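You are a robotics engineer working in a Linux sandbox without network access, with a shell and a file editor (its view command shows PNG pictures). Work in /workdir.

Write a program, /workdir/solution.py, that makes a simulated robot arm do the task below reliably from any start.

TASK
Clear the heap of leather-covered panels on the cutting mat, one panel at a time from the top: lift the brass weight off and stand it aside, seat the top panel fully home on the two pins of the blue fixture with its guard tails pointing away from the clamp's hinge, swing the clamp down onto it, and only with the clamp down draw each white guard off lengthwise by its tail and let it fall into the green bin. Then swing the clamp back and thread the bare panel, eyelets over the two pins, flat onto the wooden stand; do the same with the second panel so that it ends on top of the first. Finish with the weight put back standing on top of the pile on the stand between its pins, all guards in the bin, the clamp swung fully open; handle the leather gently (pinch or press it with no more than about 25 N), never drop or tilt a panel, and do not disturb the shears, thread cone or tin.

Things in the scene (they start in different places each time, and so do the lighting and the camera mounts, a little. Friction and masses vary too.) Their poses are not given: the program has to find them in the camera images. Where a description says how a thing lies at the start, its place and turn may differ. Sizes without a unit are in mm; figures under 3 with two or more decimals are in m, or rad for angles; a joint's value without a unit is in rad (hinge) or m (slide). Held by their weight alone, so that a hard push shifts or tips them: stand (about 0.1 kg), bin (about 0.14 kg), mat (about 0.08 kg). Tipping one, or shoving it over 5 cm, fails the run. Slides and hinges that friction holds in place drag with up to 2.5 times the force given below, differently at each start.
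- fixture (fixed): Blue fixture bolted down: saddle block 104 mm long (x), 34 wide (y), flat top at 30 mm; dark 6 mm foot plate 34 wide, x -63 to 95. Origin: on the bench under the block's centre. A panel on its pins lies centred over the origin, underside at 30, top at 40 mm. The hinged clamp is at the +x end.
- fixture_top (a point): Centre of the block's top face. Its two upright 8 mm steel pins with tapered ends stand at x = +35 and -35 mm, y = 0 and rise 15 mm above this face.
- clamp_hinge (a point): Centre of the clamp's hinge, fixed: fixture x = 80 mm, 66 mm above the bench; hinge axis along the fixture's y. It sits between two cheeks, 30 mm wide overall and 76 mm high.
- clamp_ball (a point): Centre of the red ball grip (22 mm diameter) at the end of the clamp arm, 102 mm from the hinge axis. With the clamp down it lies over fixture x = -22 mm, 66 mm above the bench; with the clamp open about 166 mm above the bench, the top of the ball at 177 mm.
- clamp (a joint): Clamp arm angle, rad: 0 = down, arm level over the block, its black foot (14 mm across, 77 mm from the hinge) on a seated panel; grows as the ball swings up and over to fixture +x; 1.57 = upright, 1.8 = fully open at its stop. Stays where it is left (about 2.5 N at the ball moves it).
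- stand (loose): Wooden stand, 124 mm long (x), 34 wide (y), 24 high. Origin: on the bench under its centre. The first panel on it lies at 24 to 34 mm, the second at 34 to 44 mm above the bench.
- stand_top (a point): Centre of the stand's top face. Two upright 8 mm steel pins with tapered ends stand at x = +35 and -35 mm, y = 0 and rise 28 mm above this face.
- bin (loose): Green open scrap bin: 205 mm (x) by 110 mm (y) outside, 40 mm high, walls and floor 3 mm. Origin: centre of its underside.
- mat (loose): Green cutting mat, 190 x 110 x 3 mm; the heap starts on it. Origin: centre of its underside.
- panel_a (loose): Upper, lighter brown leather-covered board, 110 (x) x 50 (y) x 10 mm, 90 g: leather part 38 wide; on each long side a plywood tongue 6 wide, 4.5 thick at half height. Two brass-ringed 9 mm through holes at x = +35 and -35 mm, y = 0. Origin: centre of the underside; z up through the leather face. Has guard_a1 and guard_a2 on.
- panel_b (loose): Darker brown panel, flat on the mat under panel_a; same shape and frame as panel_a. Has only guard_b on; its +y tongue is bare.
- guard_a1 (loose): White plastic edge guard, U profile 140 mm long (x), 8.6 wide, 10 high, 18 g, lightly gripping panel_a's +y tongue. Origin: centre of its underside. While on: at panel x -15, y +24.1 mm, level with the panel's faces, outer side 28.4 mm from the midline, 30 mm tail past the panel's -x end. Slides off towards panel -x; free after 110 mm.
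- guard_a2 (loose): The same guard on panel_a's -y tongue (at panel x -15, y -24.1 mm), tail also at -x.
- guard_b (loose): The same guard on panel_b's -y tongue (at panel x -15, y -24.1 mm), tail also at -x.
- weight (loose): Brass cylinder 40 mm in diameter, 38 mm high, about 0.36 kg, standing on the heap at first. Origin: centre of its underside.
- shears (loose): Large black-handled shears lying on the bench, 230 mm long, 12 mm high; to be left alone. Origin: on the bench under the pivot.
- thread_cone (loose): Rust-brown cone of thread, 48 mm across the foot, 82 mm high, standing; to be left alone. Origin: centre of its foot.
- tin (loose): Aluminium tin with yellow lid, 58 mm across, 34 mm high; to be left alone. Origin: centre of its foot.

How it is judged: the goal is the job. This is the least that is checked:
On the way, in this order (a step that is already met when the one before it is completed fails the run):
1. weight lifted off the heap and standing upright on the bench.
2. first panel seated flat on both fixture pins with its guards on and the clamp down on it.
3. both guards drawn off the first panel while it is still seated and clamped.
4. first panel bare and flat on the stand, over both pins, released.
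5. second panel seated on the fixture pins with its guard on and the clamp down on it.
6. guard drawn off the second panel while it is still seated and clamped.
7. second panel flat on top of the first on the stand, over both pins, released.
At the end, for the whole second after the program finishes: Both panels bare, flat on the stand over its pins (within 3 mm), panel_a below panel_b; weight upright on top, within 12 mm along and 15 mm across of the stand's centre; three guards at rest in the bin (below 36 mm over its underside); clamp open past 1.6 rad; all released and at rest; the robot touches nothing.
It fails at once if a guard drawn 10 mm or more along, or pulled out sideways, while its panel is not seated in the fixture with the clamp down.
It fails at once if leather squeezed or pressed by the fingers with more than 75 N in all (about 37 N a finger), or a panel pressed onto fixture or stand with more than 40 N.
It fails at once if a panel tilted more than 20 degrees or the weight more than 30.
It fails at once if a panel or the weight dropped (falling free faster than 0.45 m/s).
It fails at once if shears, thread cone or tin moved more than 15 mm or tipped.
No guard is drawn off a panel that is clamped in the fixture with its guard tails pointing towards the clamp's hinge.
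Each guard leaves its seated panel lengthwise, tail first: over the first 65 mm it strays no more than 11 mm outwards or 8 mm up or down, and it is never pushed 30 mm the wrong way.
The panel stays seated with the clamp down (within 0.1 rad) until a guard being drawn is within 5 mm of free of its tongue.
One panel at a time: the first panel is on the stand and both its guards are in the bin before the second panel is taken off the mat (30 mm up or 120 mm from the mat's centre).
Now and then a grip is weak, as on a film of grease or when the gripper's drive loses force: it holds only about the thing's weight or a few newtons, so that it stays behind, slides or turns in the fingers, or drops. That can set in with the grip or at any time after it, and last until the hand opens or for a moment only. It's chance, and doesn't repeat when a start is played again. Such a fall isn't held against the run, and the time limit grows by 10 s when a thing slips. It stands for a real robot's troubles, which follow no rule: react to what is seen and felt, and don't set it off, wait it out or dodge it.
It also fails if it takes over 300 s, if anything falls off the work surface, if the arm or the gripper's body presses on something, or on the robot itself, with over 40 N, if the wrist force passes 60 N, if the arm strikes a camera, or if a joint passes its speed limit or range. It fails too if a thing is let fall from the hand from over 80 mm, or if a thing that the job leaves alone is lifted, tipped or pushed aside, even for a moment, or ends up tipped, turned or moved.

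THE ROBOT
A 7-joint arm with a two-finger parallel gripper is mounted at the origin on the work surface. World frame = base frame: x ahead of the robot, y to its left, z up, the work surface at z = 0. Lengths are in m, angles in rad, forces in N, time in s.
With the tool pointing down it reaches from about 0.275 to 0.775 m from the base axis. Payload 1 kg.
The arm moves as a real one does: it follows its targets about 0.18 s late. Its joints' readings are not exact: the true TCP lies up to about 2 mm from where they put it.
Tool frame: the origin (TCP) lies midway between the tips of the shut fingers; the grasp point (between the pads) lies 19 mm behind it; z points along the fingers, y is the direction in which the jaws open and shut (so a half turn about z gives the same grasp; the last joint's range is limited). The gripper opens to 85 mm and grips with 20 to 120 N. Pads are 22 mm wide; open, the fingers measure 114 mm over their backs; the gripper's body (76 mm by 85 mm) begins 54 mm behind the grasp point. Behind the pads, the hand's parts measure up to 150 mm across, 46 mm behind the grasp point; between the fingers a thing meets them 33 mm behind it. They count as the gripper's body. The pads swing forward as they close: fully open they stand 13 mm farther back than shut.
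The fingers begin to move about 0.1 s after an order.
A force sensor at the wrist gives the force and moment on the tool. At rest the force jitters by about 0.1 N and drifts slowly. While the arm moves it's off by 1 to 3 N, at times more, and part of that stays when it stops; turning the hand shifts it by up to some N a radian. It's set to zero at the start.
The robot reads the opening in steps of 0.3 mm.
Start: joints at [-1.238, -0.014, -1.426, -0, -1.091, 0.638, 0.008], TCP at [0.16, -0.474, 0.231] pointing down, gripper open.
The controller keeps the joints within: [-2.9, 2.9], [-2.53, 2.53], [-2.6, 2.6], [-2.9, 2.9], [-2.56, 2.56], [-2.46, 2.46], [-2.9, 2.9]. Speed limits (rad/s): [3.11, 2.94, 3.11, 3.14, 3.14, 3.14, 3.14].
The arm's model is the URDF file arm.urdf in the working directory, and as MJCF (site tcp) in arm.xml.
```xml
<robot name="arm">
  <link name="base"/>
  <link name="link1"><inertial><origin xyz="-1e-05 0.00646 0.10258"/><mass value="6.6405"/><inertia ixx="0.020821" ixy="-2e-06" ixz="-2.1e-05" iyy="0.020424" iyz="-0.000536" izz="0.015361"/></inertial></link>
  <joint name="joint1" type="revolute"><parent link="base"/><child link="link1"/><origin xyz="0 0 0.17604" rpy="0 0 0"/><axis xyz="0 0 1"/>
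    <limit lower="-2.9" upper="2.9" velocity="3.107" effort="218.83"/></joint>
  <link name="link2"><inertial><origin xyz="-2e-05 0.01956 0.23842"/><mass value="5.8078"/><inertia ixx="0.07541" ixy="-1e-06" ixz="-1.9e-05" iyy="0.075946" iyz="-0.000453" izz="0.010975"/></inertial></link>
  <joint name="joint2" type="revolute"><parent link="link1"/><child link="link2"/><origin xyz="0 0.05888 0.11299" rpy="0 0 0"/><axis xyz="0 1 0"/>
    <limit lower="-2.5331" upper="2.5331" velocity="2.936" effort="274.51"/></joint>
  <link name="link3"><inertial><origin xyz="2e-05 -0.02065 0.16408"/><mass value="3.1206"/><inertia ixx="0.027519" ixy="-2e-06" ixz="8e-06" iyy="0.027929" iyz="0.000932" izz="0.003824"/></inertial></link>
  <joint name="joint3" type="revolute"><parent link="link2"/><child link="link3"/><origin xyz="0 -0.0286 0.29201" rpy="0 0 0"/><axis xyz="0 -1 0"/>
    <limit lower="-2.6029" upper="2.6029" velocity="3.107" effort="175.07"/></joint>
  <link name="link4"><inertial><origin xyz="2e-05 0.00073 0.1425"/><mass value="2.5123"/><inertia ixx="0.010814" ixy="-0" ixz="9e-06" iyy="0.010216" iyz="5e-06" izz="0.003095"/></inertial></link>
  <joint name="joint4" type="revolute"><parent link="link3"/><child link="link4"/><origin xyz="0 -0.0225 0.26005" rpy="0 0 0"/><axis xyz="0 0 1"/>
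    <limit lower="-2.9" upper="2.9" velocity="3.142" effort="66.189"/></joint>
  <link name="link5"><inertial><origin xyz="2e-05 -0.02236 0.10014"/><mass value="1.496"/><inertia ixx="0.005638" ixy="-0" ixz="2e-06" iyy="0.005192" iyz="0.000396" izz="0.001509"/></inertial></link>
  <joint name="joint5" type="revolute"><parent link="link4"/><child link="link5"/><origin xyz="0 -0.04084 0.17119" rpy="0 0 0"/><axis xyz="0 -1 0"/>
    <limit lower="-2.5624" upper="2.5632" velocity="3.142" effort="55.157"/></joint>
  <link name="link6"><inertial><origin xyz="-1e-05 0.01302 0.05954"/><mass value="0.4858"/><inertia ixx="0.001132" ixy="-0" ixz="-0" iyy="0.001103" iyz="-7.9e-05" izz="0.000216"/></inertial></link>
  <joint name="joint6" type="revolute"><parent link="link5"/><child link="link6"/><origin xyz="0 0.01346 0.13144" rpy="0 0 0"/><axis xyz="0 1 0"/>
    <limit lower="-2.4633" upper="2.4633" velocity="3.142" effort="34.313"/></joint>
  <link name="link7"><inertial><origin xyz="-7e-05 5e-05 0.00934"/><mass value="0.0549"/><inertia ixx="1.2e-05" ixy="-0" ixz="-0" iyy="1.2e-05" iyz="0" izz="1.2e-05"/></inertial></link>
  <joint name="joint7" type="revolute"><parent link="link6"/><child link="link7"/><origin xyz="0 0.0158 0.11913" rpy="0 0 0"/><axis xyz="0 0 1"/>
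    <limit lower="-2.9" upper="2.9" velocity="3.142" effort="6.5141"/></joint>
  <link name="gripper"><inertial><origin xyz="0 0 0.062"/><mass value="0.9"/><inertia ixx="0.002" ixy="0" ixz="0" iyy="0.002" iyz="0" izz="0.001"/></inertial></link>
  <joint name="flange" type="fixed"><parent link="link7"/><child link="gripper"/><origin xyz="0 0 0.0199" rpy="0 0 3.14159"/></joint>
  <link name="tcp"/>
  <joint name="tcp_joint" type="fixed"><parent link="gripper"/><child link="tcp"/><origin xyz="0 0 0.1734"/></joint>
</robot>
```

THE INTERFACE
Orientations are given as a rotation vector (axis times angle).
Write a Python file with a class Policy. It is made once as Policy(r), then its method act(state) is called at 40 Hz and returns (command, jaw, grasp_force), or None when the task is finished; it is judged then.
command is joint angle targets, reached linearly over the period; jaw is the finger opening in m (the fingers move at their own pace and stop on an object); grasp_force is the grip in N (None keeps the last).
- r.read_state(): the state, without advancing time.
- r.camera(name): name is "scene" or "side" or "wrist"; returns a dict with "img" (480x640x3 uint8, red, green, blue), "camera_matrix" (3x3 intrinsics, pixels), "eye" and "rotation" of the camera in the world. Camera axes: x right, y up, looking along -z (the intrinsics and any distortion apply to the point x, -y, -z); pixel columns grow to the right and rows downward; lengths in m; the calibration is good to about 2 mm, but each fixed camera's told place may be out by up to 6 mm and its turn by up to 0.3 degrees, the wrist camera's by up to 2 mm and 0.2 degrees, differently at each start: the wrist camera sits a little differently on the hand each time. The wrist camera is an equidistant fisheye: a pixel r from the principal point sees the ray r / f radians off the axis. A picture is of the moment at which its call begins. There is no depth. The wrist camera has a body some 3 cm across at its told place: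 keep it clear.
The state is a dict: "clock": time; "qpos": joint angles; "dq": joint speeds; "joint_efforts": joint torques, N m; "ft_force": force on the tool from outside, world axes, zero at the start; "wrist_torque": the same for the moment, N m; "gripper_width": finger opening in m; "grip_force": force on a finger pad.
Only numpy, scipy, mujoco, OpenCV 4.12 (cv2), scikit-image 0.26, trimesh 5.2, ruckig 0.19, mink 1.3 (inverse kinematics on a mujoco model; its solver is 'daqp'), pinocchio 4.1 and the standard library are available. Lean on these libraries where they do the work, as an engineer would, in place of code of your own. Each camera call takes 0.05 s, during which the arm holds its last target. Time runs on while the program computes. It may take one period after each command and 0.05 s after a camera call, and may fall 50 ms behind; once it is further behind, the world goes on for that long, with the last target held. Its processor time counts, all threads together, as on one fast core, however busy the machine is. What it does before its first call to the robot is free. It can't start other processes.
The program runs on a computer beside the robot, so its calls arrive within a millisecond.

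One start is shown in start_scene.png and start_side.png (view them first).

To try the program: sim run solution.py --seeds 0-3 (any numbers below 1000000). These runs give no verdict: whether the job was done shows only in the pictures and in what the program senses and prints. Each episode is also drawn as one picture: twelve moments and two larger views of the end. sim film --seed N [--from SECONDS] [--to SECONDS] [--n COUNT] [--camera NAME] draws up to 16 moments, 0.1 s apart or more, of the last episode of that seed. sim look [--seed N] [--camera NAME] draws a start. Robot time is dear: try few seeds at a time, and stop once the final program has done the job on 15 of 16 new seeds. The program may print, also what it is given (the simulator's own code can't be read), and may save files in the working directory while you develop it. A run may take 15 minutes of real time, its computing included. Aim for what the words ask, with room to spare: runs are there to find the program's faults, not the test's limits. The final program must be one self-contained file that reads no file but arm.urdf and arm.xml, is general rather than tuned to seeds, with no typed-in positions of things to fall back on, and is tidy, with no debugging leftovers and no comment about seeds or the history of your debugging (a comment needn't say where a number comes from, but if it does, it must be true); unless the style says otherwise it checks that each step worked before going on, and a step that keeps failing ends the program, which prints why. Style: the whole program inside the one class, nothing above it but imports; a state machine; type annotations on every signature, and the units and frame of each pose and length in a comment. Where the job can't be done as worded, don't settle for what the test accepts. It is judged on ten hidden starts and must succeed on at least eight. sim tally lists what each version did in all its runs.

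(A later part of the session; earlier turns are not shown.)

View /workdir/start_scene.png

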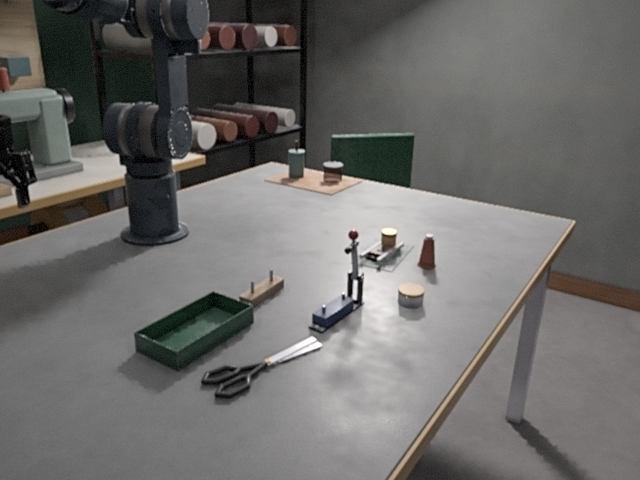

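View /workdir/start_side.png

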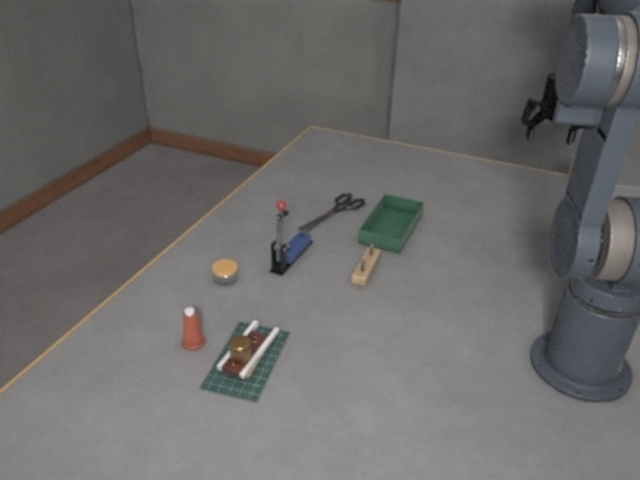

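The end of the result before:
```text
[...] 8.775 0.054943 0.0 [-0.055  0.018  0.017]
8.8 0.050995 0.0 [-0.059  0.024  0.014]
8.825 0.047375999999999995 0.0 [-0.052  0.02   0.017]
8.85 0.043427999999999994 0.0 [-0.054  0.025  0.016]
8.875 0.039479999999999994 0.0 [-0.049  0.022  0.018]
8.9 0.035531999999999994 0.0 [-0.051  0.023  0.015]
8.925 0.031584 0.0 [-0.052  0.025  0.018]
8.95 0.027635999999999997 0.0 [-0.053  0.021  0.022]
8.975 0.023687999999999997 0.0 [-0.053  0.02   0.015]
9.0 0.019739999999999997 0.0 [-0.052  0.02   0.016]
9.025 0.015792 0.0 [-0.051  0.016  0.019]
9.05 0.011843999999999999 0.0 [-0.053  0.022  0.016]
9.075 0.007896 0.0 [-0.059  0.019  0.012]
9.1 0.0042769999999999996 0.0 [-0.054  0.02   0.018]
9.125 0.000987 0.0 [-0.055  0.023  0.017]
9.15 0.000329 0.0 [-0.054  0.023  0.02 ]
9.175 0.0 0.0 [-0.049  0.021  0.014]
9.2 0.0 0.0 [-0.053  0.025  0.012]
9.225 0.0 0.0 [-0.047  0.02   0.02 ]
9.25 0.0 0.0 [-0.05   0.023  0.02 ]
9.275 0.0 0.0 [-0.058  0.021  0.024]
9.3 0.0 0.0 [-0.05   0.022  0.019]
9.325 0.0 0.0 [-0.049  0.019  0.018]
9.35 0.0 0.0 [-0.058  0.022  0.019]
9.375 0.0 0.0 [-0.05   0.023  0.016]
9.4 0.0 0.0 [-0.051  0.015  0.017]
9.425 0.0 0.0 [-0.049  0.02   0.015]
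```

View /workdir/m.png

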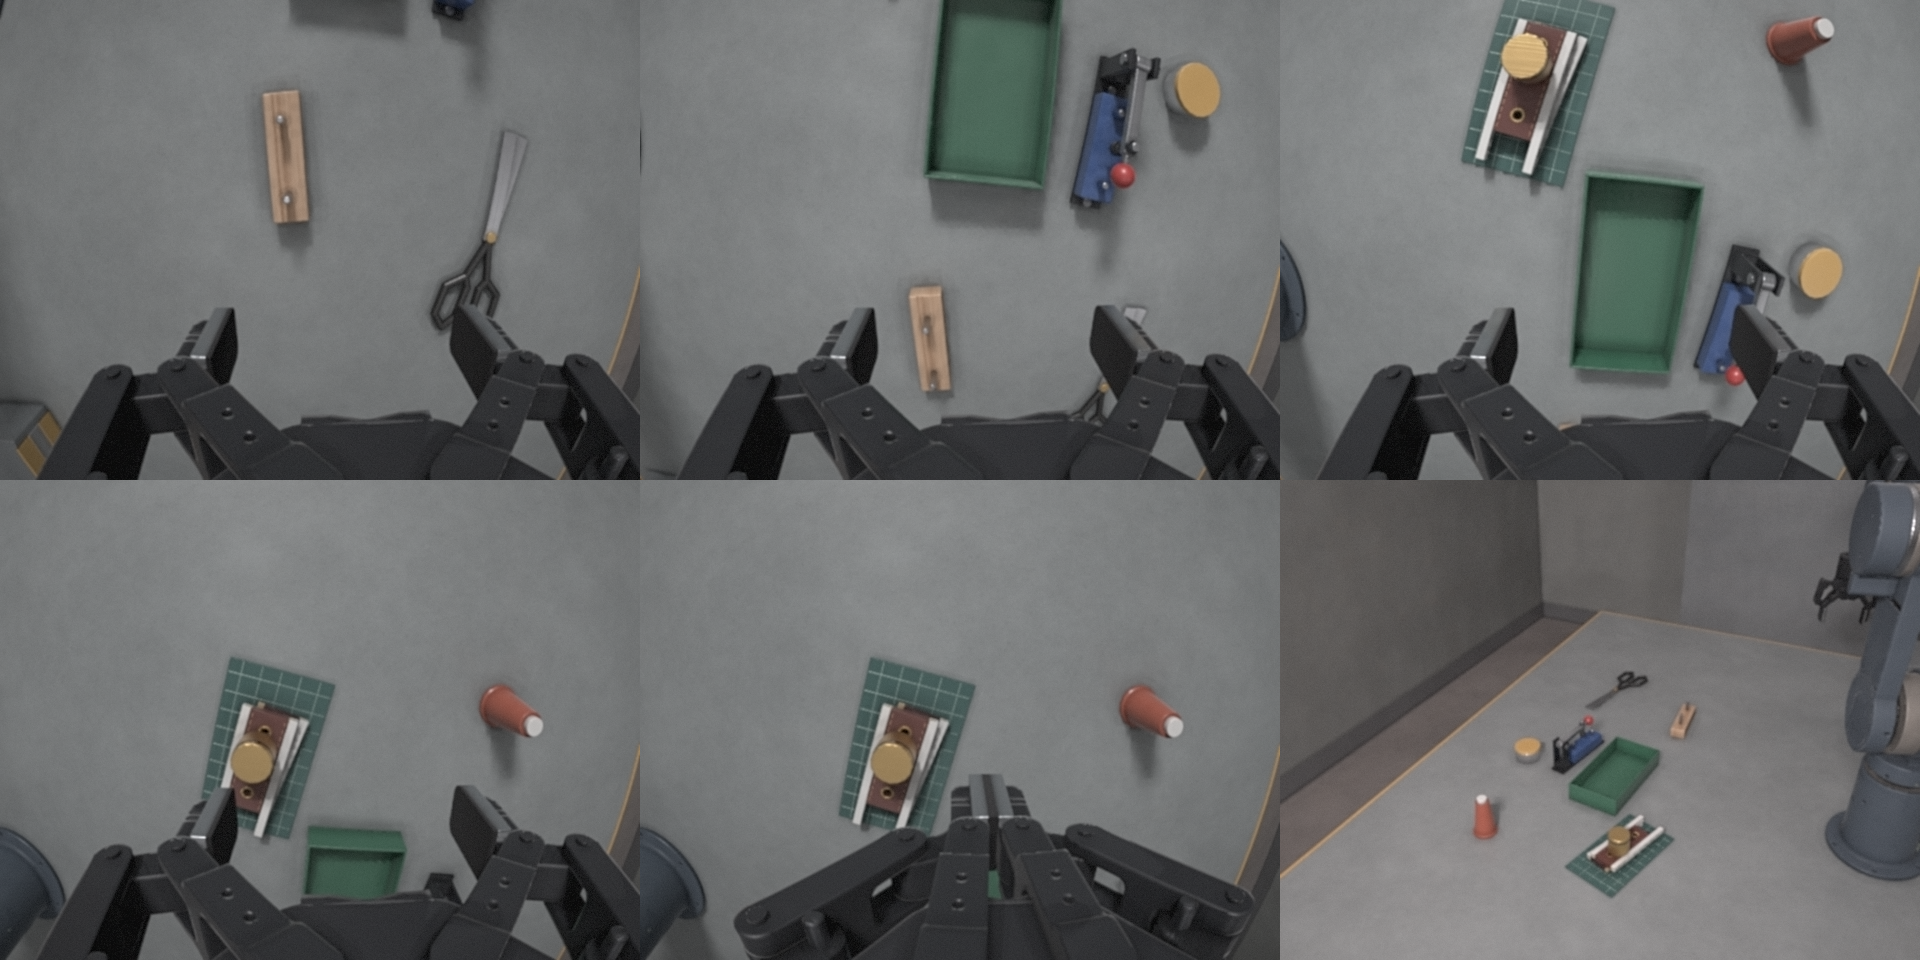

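```bash
cd /workdir; python -c "
import pickle,cv2,numpy as np
log,tr=pickle.load(open('data/p1_0.pkl','rb'))
ims=[l['img'][...,::-1] for l in log]
cr=[ims[3][70:250,200:380],ims[4][40:220,390:570],ims[5][0:180,160:340]]
z=[cv2.resize(c,None,fx=3.5,fy=3.5,interpolation=cv2.INTER_CUBIC) for c in cr]
cv2.imwrite('m.png',np.hstack(z))
for n,i,(x,y) in [('bench',3,(150,150)),('wood',3,(275,150)),('blue',4,(460,140)),('ball',4,(483,178)),('tin',4,(555,90)),('bin',4,(350,80)),('mat',6,(270,203)),('wt',5,(245,57)),('wt',6,(252,280)),('leather',5,(247,95)),('guard',5,(207,130)),('cone',6,(505,230))]:
    p=log[i]['img'][y-1:y+2,x-1:x+2].mean((0,1)); print(n,p.round(),cv2.cvtColor(np.uint8([[p]]),cv2.COLOR_RGB2HSV)[0,0])
"
```

View /workdir/m.png

```text
bench [120. 122. 123.] [100   6 123]
wood [151. 125. 105.] [ 13  79 151]
blue [ 59.  75. 111.] [110 122 111]
ball [156.  77.  77.] [  0 130 155]
tin [176. 143.  94.] [ 18 119 176]
bin [ 78. 105.  91.] [ 74  66 105]
mat [ 85. 105. 102.] [ 85  47 104]
wt [212. 179. 126.] [ 18 104 211]
wt [152. 128.  90.] [ 18 104 152]
leather [63. 48. 46.] [ 4 69 63]
guard [216. 214. 212.] [ 15   5 216]
cone [132.  78.  67.] [  5 125 131]
```

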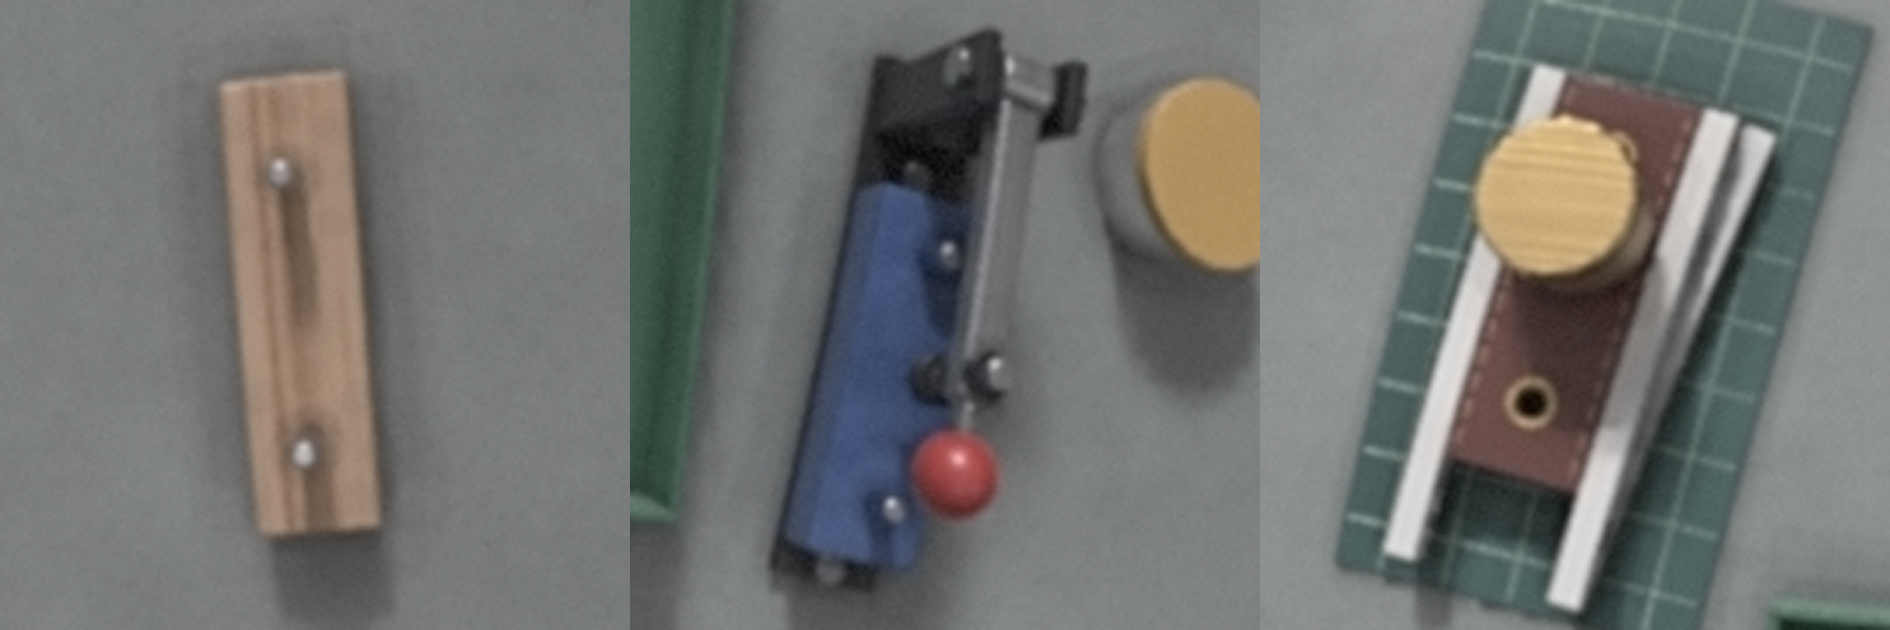

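```bash
cd /workdir; cat > dev/lag.py <<'E'
import pickle,numpy as np
from scipy.optimize import least_squares
log,tr=pickle.load(open('data/p1_0.pkl','rb'))
t=np.array([s['clock'] for s,q in tr]);Q=np.array([s['qpos'] for s,q in tr]);U=np.array([q for s,q in tr])
tt=np.arange(t[0],t[-1],.0025)
kt=[];ku=[]
for i in range(len(t)):
    kt+= [t[i],t[i]+.0249]; ku+=[U[max(i-1,0)],U[i]]
ku=np.array(ku)
from scipy.signal import lfilter
for j in(0,1,2,4,5,6):
    def f(p):
        u=np.interp(tt-p[0],kt,ku[:,j])-ku[0,j]
        for T in p[1:]:
            a=np.exp(-.0025/T); u=lfilter([1-a],[1,-a],u)
        return np.interp(t,tt,u)+ku[0,j]-Q[:,j]
    r=least_squares(f,[.02,.12,.02],bounds=(1e-4,1)); print(j,r.x.round(3),np.abs(r.fun).max().round(4))
E
python dev/lag.py
```

```text
0 [0.089 0.083 0.   ] 0.0018
1 [0.108 0.083 0.   ] 0.0086
2 [0.098 0.084 0.   ] 0.0083
4 [0.08  0.109 0.001] 0.0048
5 [0.077 0.119 0.   ] 0.0051
6 [0.03  0.098 0.046] 0.0021
```

```bash
cd /workdir; cat > dev/probe2.py <<'E'
import numpy as np, mujoco, mink, pickle, time, os, cv2, ruckig
from scipy.spatial.transform import Rotation as R
class Policy:
    def __init__(s,r):
        s.r=r; s.m=mujoco.MjModel.from_xml_path('arm.xml'); s.c=mink.Configuration(s.m); s.d=mujoco.MjData(s.m)
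        s.t=mink.FrameTask('tcp','site',1.0,0.5,lm_damping=0); s.p=mink.PostureTask(s.m,cost=[0,1e-3,1e-3,1e-1,1e-3,1e-3,0])
        s.g=s.run(); s.log=[]; s.jaw=.085; s.tr=[]; s.tag=''
    def fk(s,q):
        s.d.qpos[:]=q; mujoco.mj_kinematics(s.m,s.d); return s.d.site_xpos[0].copy(), s.d.site_xmat[0].reshape(3,3).copy()
    def rot(s,yaw): return R.from_euler('z',yaw).as_matrix()@np.diag([1,-1,-1.])
    def ik(s,x):
        s.t.set_target(mink.SE3.from_rotation_and_translation(mink.SO3.from_matrix(s.rot(x[3])),x[:3]))
        for i in range(2):
            s.c.integrate_inplace(mink.solve_ik(s.c,[s.t,s.p],1.0,'daqp',damping=1e-9),1.0)
        return s.c.q.copy()
    def move(s,g,wait=14):
        o=ruckig.Ruckig(4,.025); i=ruckig.InputParameter(4); out=ruckig.OutputParameter(4)
        i.current_position=s.x; i.target_position=g; i.max_velocity=[.4,.4,.3,1.6]; i.max_acceleration=[1,1,1,4]; i.max_jerk=[6,6,6,25]; i.synchronization=ruckig.Synchronization.Phase
        while True:
            res=o.update(i,out); out.pass_to_input(i); s.x=np.array(out.new_position)
            yield s.ik(s.x+.07*np.array(out.new_velocity))
            if res!=ruckig.Result.Working: break
        for i in range(wait): yield s.c.q.copy()
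    def snap(s,tag,n='wrist'):
        st=s.r.read_state(); c=dict(s.r.camera(n)); p,Rm=s.fk(st['qpos']); c.update(name=tag,p=p,R=Rm,q=st['qpos'],x=s.x.copy(),w=st['gripper_width']); s.log.append(c); return c
    def proj(s,c,P):
        v=(P-c['eye'])@R.from_rotvec(c['rotation']).as_matrix()*[1,-1,-1]; K=c['camera_matrix']
        rho=np.hypot(v[...,0],v[...,1])+1e-12; k=np.arctan2(rho,v[...,2])/rho
        return np.stack([K[0,0]*k*v[...,0]+K[0,2],K[1,1]*k*v[...,1]+K[1,2]],-1)
    def run(s):
        q=np.array(s.st['qpos']); s.c.update(q); s.p.set_target(q); p,Rm=s.fk(q)
        s.x=np.r_[p,np.arctan2(Rm[1,0],Rm[0,0])]
        s.snap('scene','scene'); s.snap('side','side')
        X,Y=np.meshgrid(np.arange(.2,.85,.002),np.arange(-.55,.6,.002),indexing='ij'); P=np.stack([X,Y,X*0+.025],-1)
        best=np.full(X.shape,9.); M=np.zeros(X.shape+(3,),np.uint8)
        for y in(-.15,.05,.25,.45):
            yield from s.move([.48,y,.25,-np.pi/2],6)
            c=s.snap('survey'); uv=s.proj(c,P).astype('f4'); d=np.hypot(X-c['eye'][0],Y-c['eye'][1])
            ok=(uv[...,0]>0)&(uv[...,0]<639)&(uv[...,1]>0)&(uv[...,1]<295)&(d<best); best[ok]=d[ok]; M[ok]=cv2.remap(c['img'],uv,None,cv2.INTER_LINEAR)[ok]
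        s.log.append(dict(name='mosaic',img=M))
        W=M/np.median(M[best<9],axis=0)*120; h,sa,v=cv2.split(cv2.cvtColor(W.clip(0,255).astype('u1'),cv2.COLOR_RGB2HSV))
        def blob(m,L,Wd):
            m=cv2.morphologyEx(m.astype('u1'),cv2.MORPH_CLOSE,np.ones((3,3))); out=[]
            for k in cv2.findContours(m,cv2.RETR_EXTERNAL,cv2.CHAIN_APPROX_NONE)[0]:
                (cy,cx),(a,b),an=cv2.minAreaRect(k); an=np.radians(an+(90 if b>a else 0)); yaw=np.arctan2(np.cos(an),np.sin(an))%np.pi
                out.append((abs(max(a,b)*2-L)+abs(min(a,b)*2-Wd),.2+cx*.002,-.55+cy*.002,yaw))
            return np.array(min(out))
        fx=blob((h>100)&(h<125)&(sa>85),108,40); stn=blob((h>7)&(h<22)&(sa>50)&(v>90),126,38); hp=blob((h>65)&(h<98)&(sa>35)&(Y>.12),190,110)
        print('fix',fx.round(3),'stand',stn.round(3),'mat',hp.round(3))
        def at(o,x,y,z,dy=0): 
            c,sn=np.cos(o[3]),np.sin(o[3]); return [o[1]+c*x-sn*y,o[2]+sn*x+c*y,z,o[3]-np.pi+dy]
        yield from s.move(at(hp,.03,0,.11)); s.snap('heap')
        yield from s.move(at(hp,.03,0,.22),0)
        yield from s.move(at(stn,.03,0,.22),0)
        yield from s.move(at(stn,.03,0,.09)); s.snap('stand')
        yield from s.move(at(stn,-.03,0,.09,np.pi)); s.snap('stand')
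        yield from s.move(at(stn,0,0,.22,np.pi/2),0)
        yield from s.move(at(fx,.03,0,.22)); s.snap('fix')
        yield from s.move(at(fx,-.07,0,.22),0)
        yield from s.move(at(fx,-.07,0,.16)); s.snap('fix')
        s.jaw=0
        yield from s.move(at(fx,-.07,0,.22),0)
        yield from s.move(at(stn,0,0,.22),0)
        yield from s.move(at(stn,0,0,.032)); s.snap('shut'); f0=s.st['ft_force'].copy(); s.tag='touch'
        for i in range(200):
            s.x[2]-=.005*.025; yield s.ik(s.x)
            if s.st['ft_force'][2]-f0[2]>4: break
        print('touch',s.x[2],s.fk(s.st['qpos'])[0][2])
        for i in range(20): yield s.c.q.copy()
        s.tag=''
        yield from s.move(at(stn,0,0,.06),0)
        pickle.dump((s.log,s.tr),open(f'data/p2_{fx[1]*1e3:.0f}_{fx[2]*1e3:.0f}.pkl','wb'))
    def act(s,st):
        s.st=st; q=next(s.g,None)
        if q is not None: s.tr.append((st,q,s.x.copy(),s.fk(st['qpos'])[0],s.tag))
        return None if q is None else (q,s.jaw,20.)
E
sim run dev/probe2.py --seeds 5-8; ls data
```

```text
seed 5: ran (25.85 s)
  peaks (forces smoothed over 0.04 s; joint_speed as a share of its limit): {'wrist_N': 9.16, 'joint_speed': 0.5}
  printed:
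    fix [4.263 0.671 0.11  1.48 ] stand [4.611 0.485 0.071 1.438] mat [10.662  0.573  0.343  1.525]
    touch 0.024500000000000063 0.025415330136783293
seed 6: ran (25.7 s)
  peaks (forces smoothed over 0.04 s; joint_speed as a share of its limit): {'wrist_N': 8.84, 'joint_speed': 0.5}
  printed:
    fix [5.688 0.648 0.04  1.545] stand [5.377 0.506 0.035 1.517] mat [7.777 0.484 0.289 1.36 ]
    touch 0.024500000000000063 0.02544698633151099
seed 7: ran (26.82 s)
  peaks (forces smoothed over 0.04 s; joint_speed as a share of its limit): {'wrist_N': 7.63, 'joint_speed': 0.63}
  printed:
    fix [ 8.246  0.657 -0.037  1.466] stand [13.948  0.495 -0.3    1.67 ] mat [6.541 0.512 0.308 1.893]
    touch 0.024750000000000064 0.025636367432401358
seed 8: ran (25.7 s)
  peaks (forces smoothed over 0.04 s; joint_speed as a share of its limit): {'wrist_N': 8.91, 'joint_speed': 0.52}
  printed:
    fix [9.844 0.641 0.059 1.703] stand [6.64  0.503 0.007 1.533] mat [7.997 0.439 0.277 1.467]
    touch 0.024500000000000063 0.02543928502403925
seed 5 drawn, picture: /workdir/pics/film_5_5.png
seed 6 drawn, picture: /workdir/pics/film_5_6.png
seed 7 drawn, picture: /workdir/pics/film_5_7.png
seed 8 drawn, picture: /workdir/pics/film_5_8.png
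4 run
p1_0.pkl
p2_641_59.pkl
p2_648_40.pkl
p2_657_-37.pkl
p2_671_110.pkl
```

```bash
cd /workdir; python -c "
import pickle,cv2,numpy as np,glob
rows=[];ms=[]
for f in sorted(glob.glob('data/p2*')):
    log,tr=pickle.load(open(f,'rb'))
    ms.append([l['img'][...,::-1] for l in log if l['name']=='mosaic'][0])
    rows.append(np.hstack([l['img'][...,::-1] for l in log if l['name'] in('heap','stand','fix')]))
    T=[t for t in tr if t[4]=='touch']
    print(f,[(round(t[2][2]*1e3,2),round(t[3][2]*1e3,2),round(t[0]['ft_force'][2],1)) for t in T[-32::2]])
    l=log[-1]; print(l['camera_matrix'].ravel().round(1), l['R'].T@(l['eye']-l['p']))
cv2.imwrite('m.png',np.vstack(rows)[:,np.r_[0:1280,1920:3200]]);cv2.imwrite('m2.png',np.vstack([np.hstack(ms[:2]),np.hstack(ms[2:])]))
" | sed 's/np.float64//g'
```

View /workdir/m.png

View /workdir/m2.png

```text
data/p2_641_59.pkl [((25.88), (26.85), (-0.0)), ((25.63), (26.6), (0.4)), ((25.38), (26.35), (0.4)), ((25.13), (26.1), (0.0)), ((24.88), (25.85), (0.2)), ((24.63), (25.6), (0.5)), ((24.5), (25.44), (6.4)), ((24.5), (25.43), (8.3)), ((24.5), (25.43), (8.6)), ((24.5), (25.43), (8.9)), ((24.5), (25.43), (8.7)), ((24.5), (25.43), (8.9)), ((24.5), (25.43), (8.7)), ((24.5), (25.43), (8.9)), ((24.5), (25.43), (8.8)), ((24.5), (25.43), (8.7))]
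[383.4   0.  315.4   0.  383.4 241.7   0.    0.    1. ] [ 0.07221262 -0.01113975 -0.14219406]
data/p2_648_40.pkl [((25.88), (26.85), (0.1)), ((25.63), (26.6), (0.1)), ((25.38), (26.35), (-0.2)), ((25.13), (26.1), (0.1)), ((24.88), (25.85), (0.5)), ((24.63), (25.6), (0.2)), ((24.5), (25.45), (7.1)), ((24.5), (25.44), (8.5)), ((24.5), (25.44), (8.4)), ((24.5), (25.44), (9.0)), ((24.5), (25.44), (8.7)), ((24.5), (25.44), (8.8)), ((24.5), (25.44), (8.8)), ((24.5), (25.44), (8.9)), ((24.5), (25.44), (8.8)), ((24.5), (25.44), (8.8))]
[383.4   0.  315.4   0.  383.4 241.7   0.    0.    1. ] [ 0.07221093 -0.01113757 -0.14219428]
data/p2_657_-37.pkl [((26.13), (27.1), (-0.1)), ((25.88), (26.85), (0.0)), ((25.63), (26.6), (-0.1)), ((25.38), (26.35), (0.2)), ((25.13), (26.1), (0.0)), ((24.88), (25.85), (-0.1)), ((24.75), (25.64), (4.9)), ((24.75), (25.62), (7.2)), ((24.75), (25.62), (6.8)), ((24.75), (25.62), (7.1)), ((24.75), (25.62), (7.2)), ((24.75), (25.62), (7.3)), ((24.75), (25.62), (7.3)), ((24.75), (25.62), (7.2)), ((24.75), (25.62), (7.2)), ((24.75), (25.62), (7.1))]
[383.4   0.  315.4   0.  383.4 241.7   0.    0.    1. ] [ 0.07221294 -0.01113635 -0.14219431]
data/p2_671_110.pkl [((25.88), (26.85), (-0.0)), ((25.63), (26.6), (0.1)), ((25.38), (26.35), (-0.2)), ((25.13), (26.1), (-0.2)), ((24.88), (25.85), (0.2)), ((24.63), (25.6), (0.0)), ((24.5), (25.42), (5.5)), ((24.5), (25.4), (8.7)), ((24.5), (25.4), (8.9)), ((24.5), (25.4), (8.9)), ((24.5), (25.4), (9.1)), ((24.5), (25.4), (9.0)), ((24.5), (25.4), (8.9)), ((24.5), (25.4), (9.2)), ((24.5), (25.4), (9.1)), ((24.5), (25.4), (9.0))]
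[383.4   0.  315.4   0.  383.4 241.7   0.    0.    1. ] [ 0.07221089 -0.01113887 -0.14219349]
```

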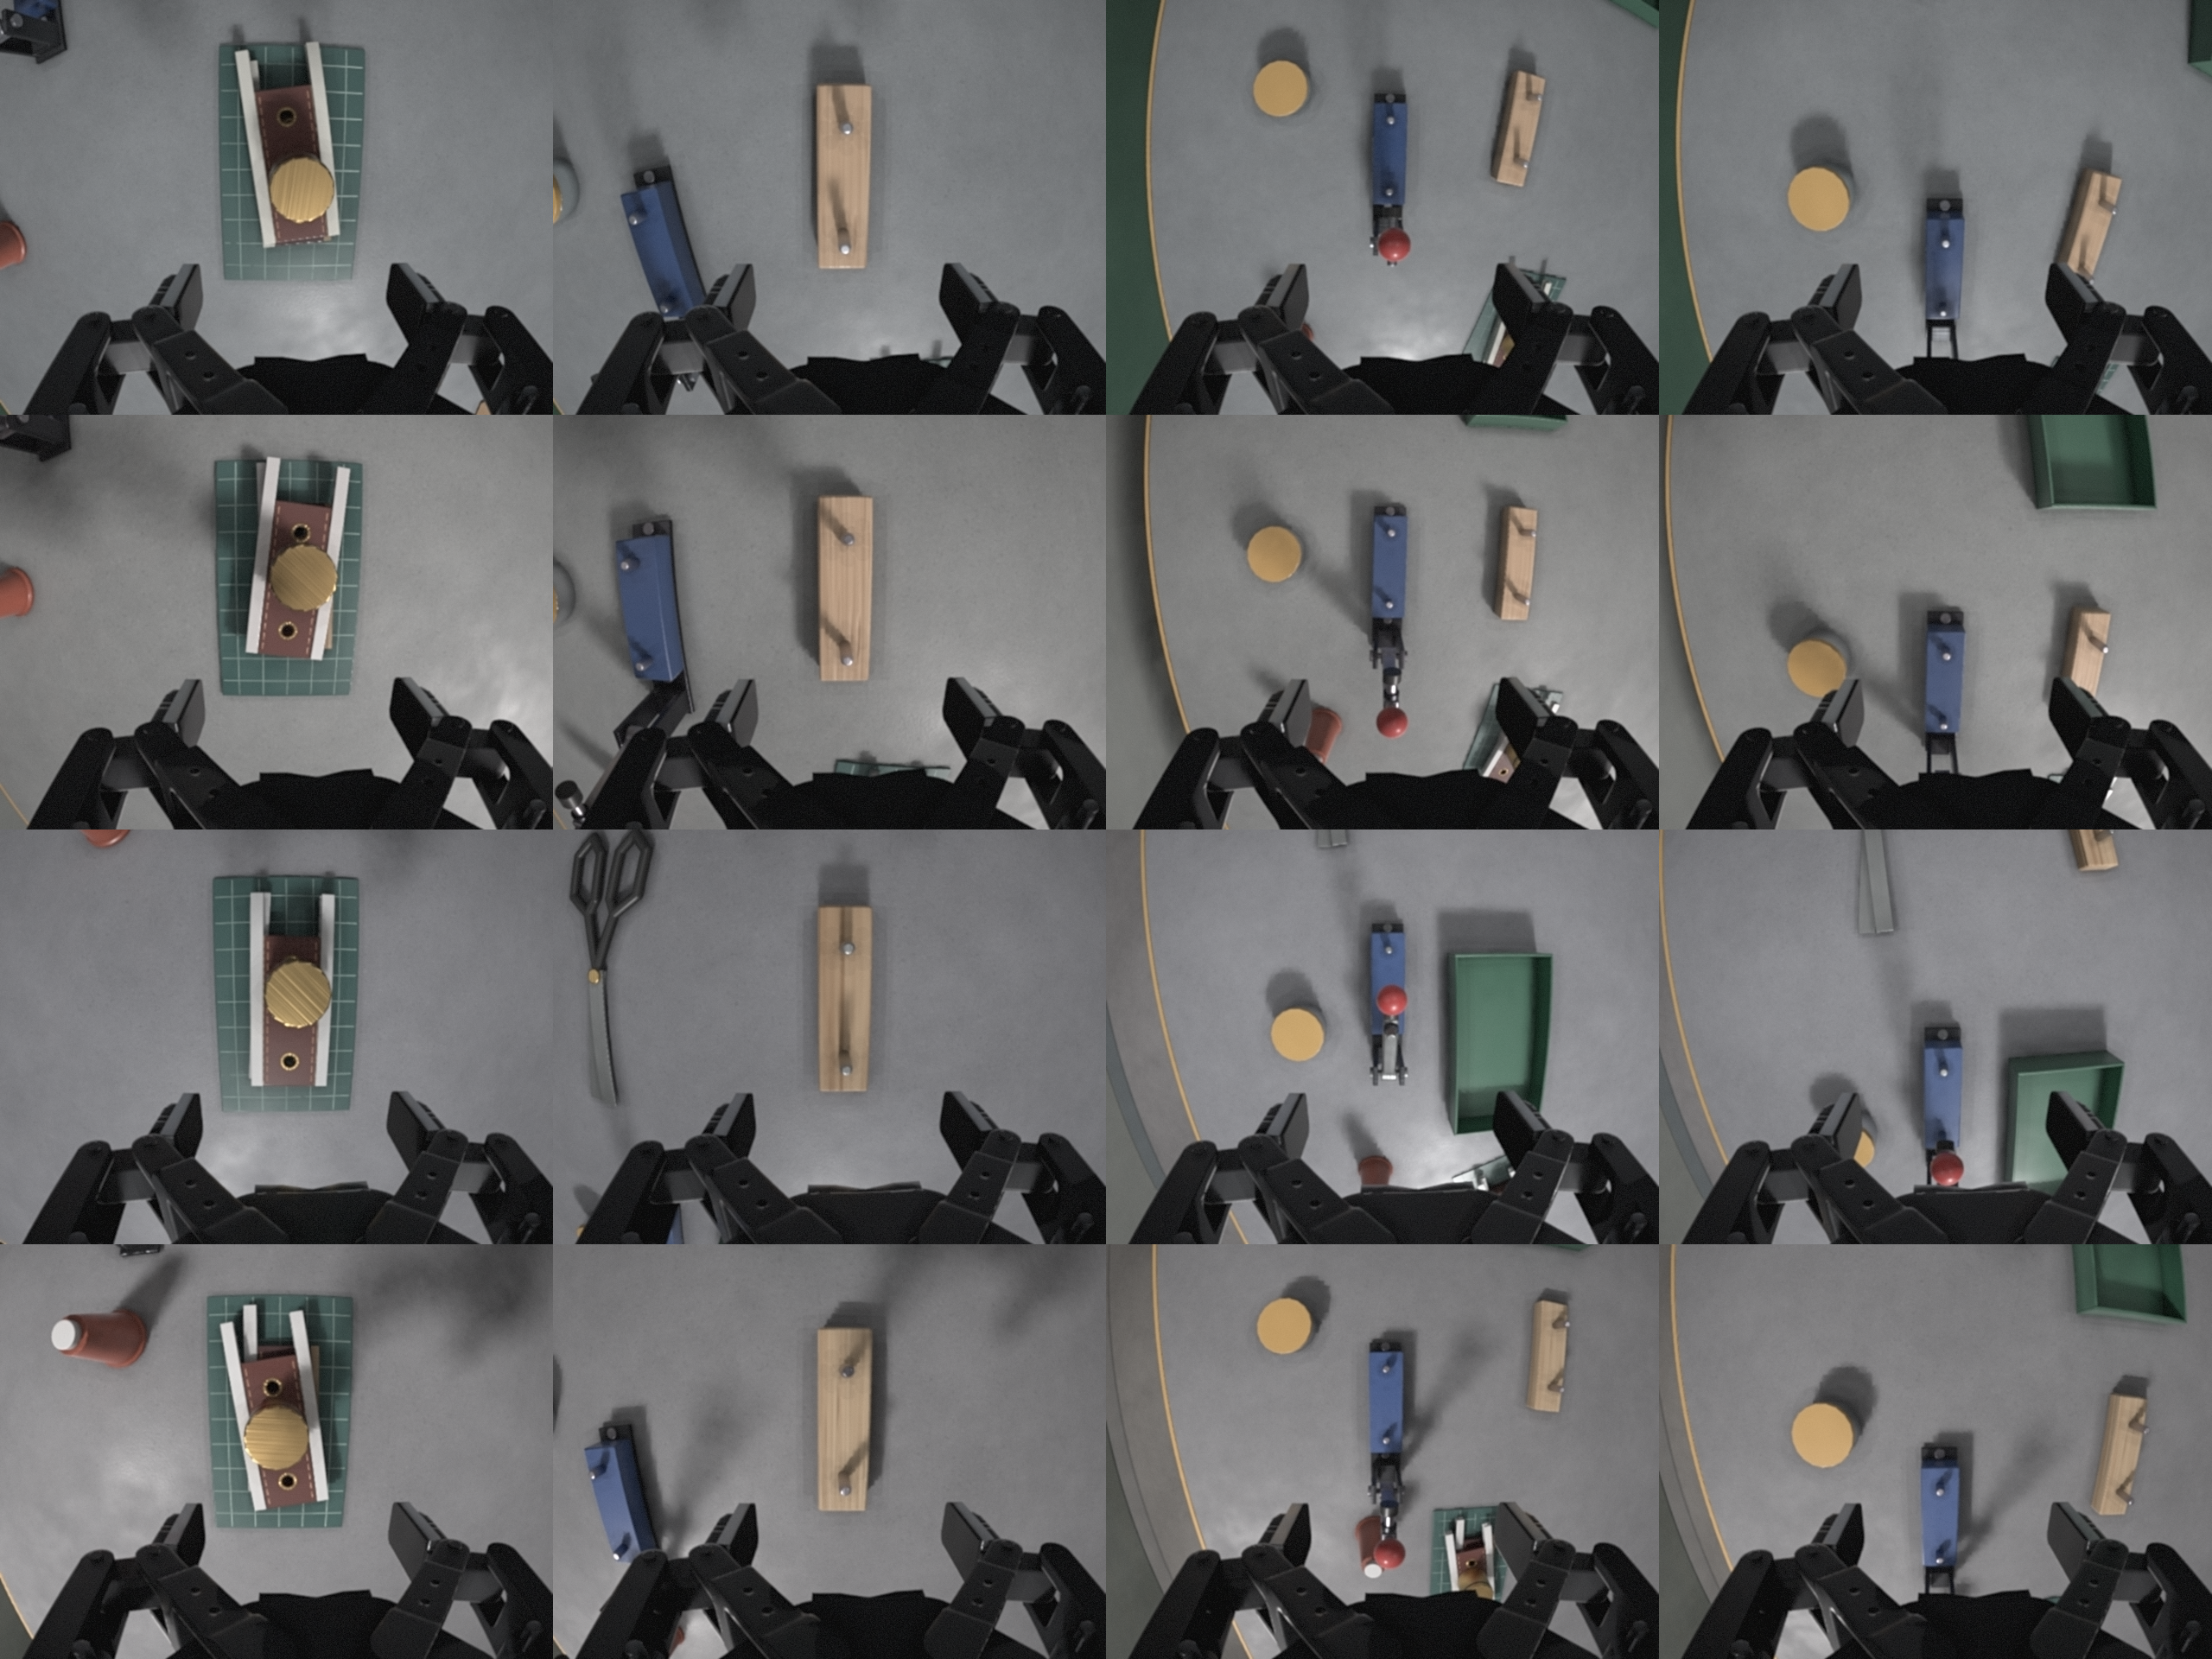

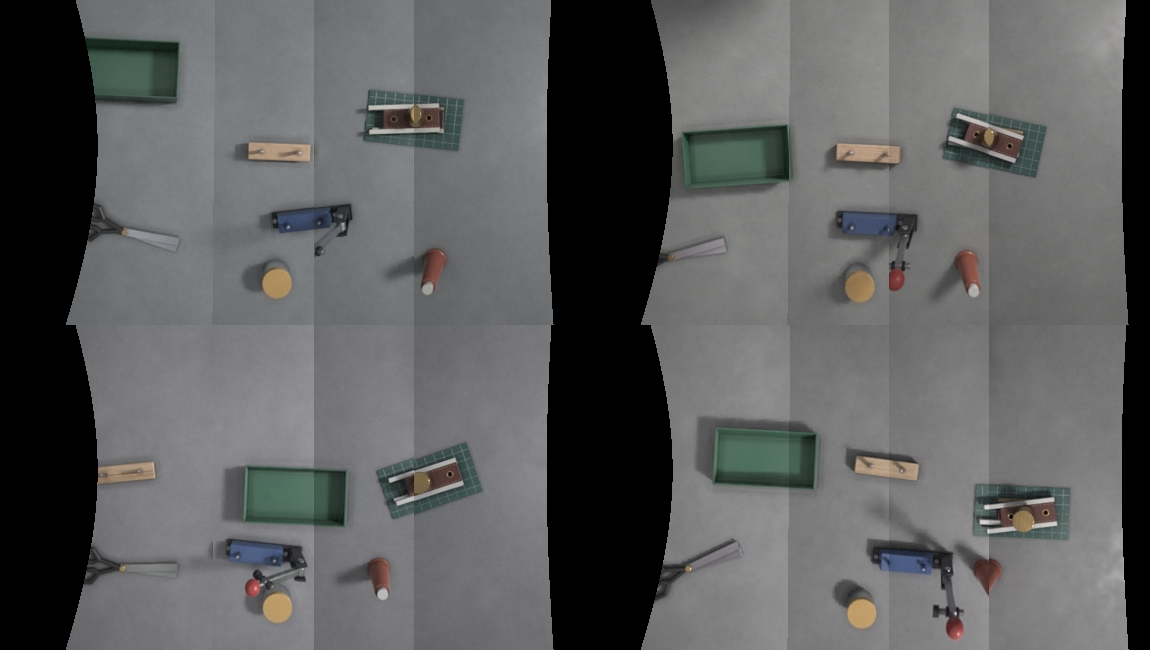

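```bash
cd /workdir; python -c "
import pickle,cv2,numpy as np,glob
rows=[]
for f in sorted(glob.glob('data/p2*'))[:3]:
    log,tr=pickle.load(open(f,'rb'))
    I=[l['img'][...,::-1] for l in log if l['name'] in('heap','stand','fix','shut')]
    cr=[I[0][60:310,260:420],I[1][80:330,260:420],I[4][190:440,250:410],I[5][150:400,260:420]]
    rows.append(np.hstack([cv2.resize(c,None,fx=3,fy=3,interpolation=cv2.INTER_CUBIC) for c in cr]))
cv2.imwrite('m.png',np.vstack(rows[:2]))
"
```

View /workdir/m.png

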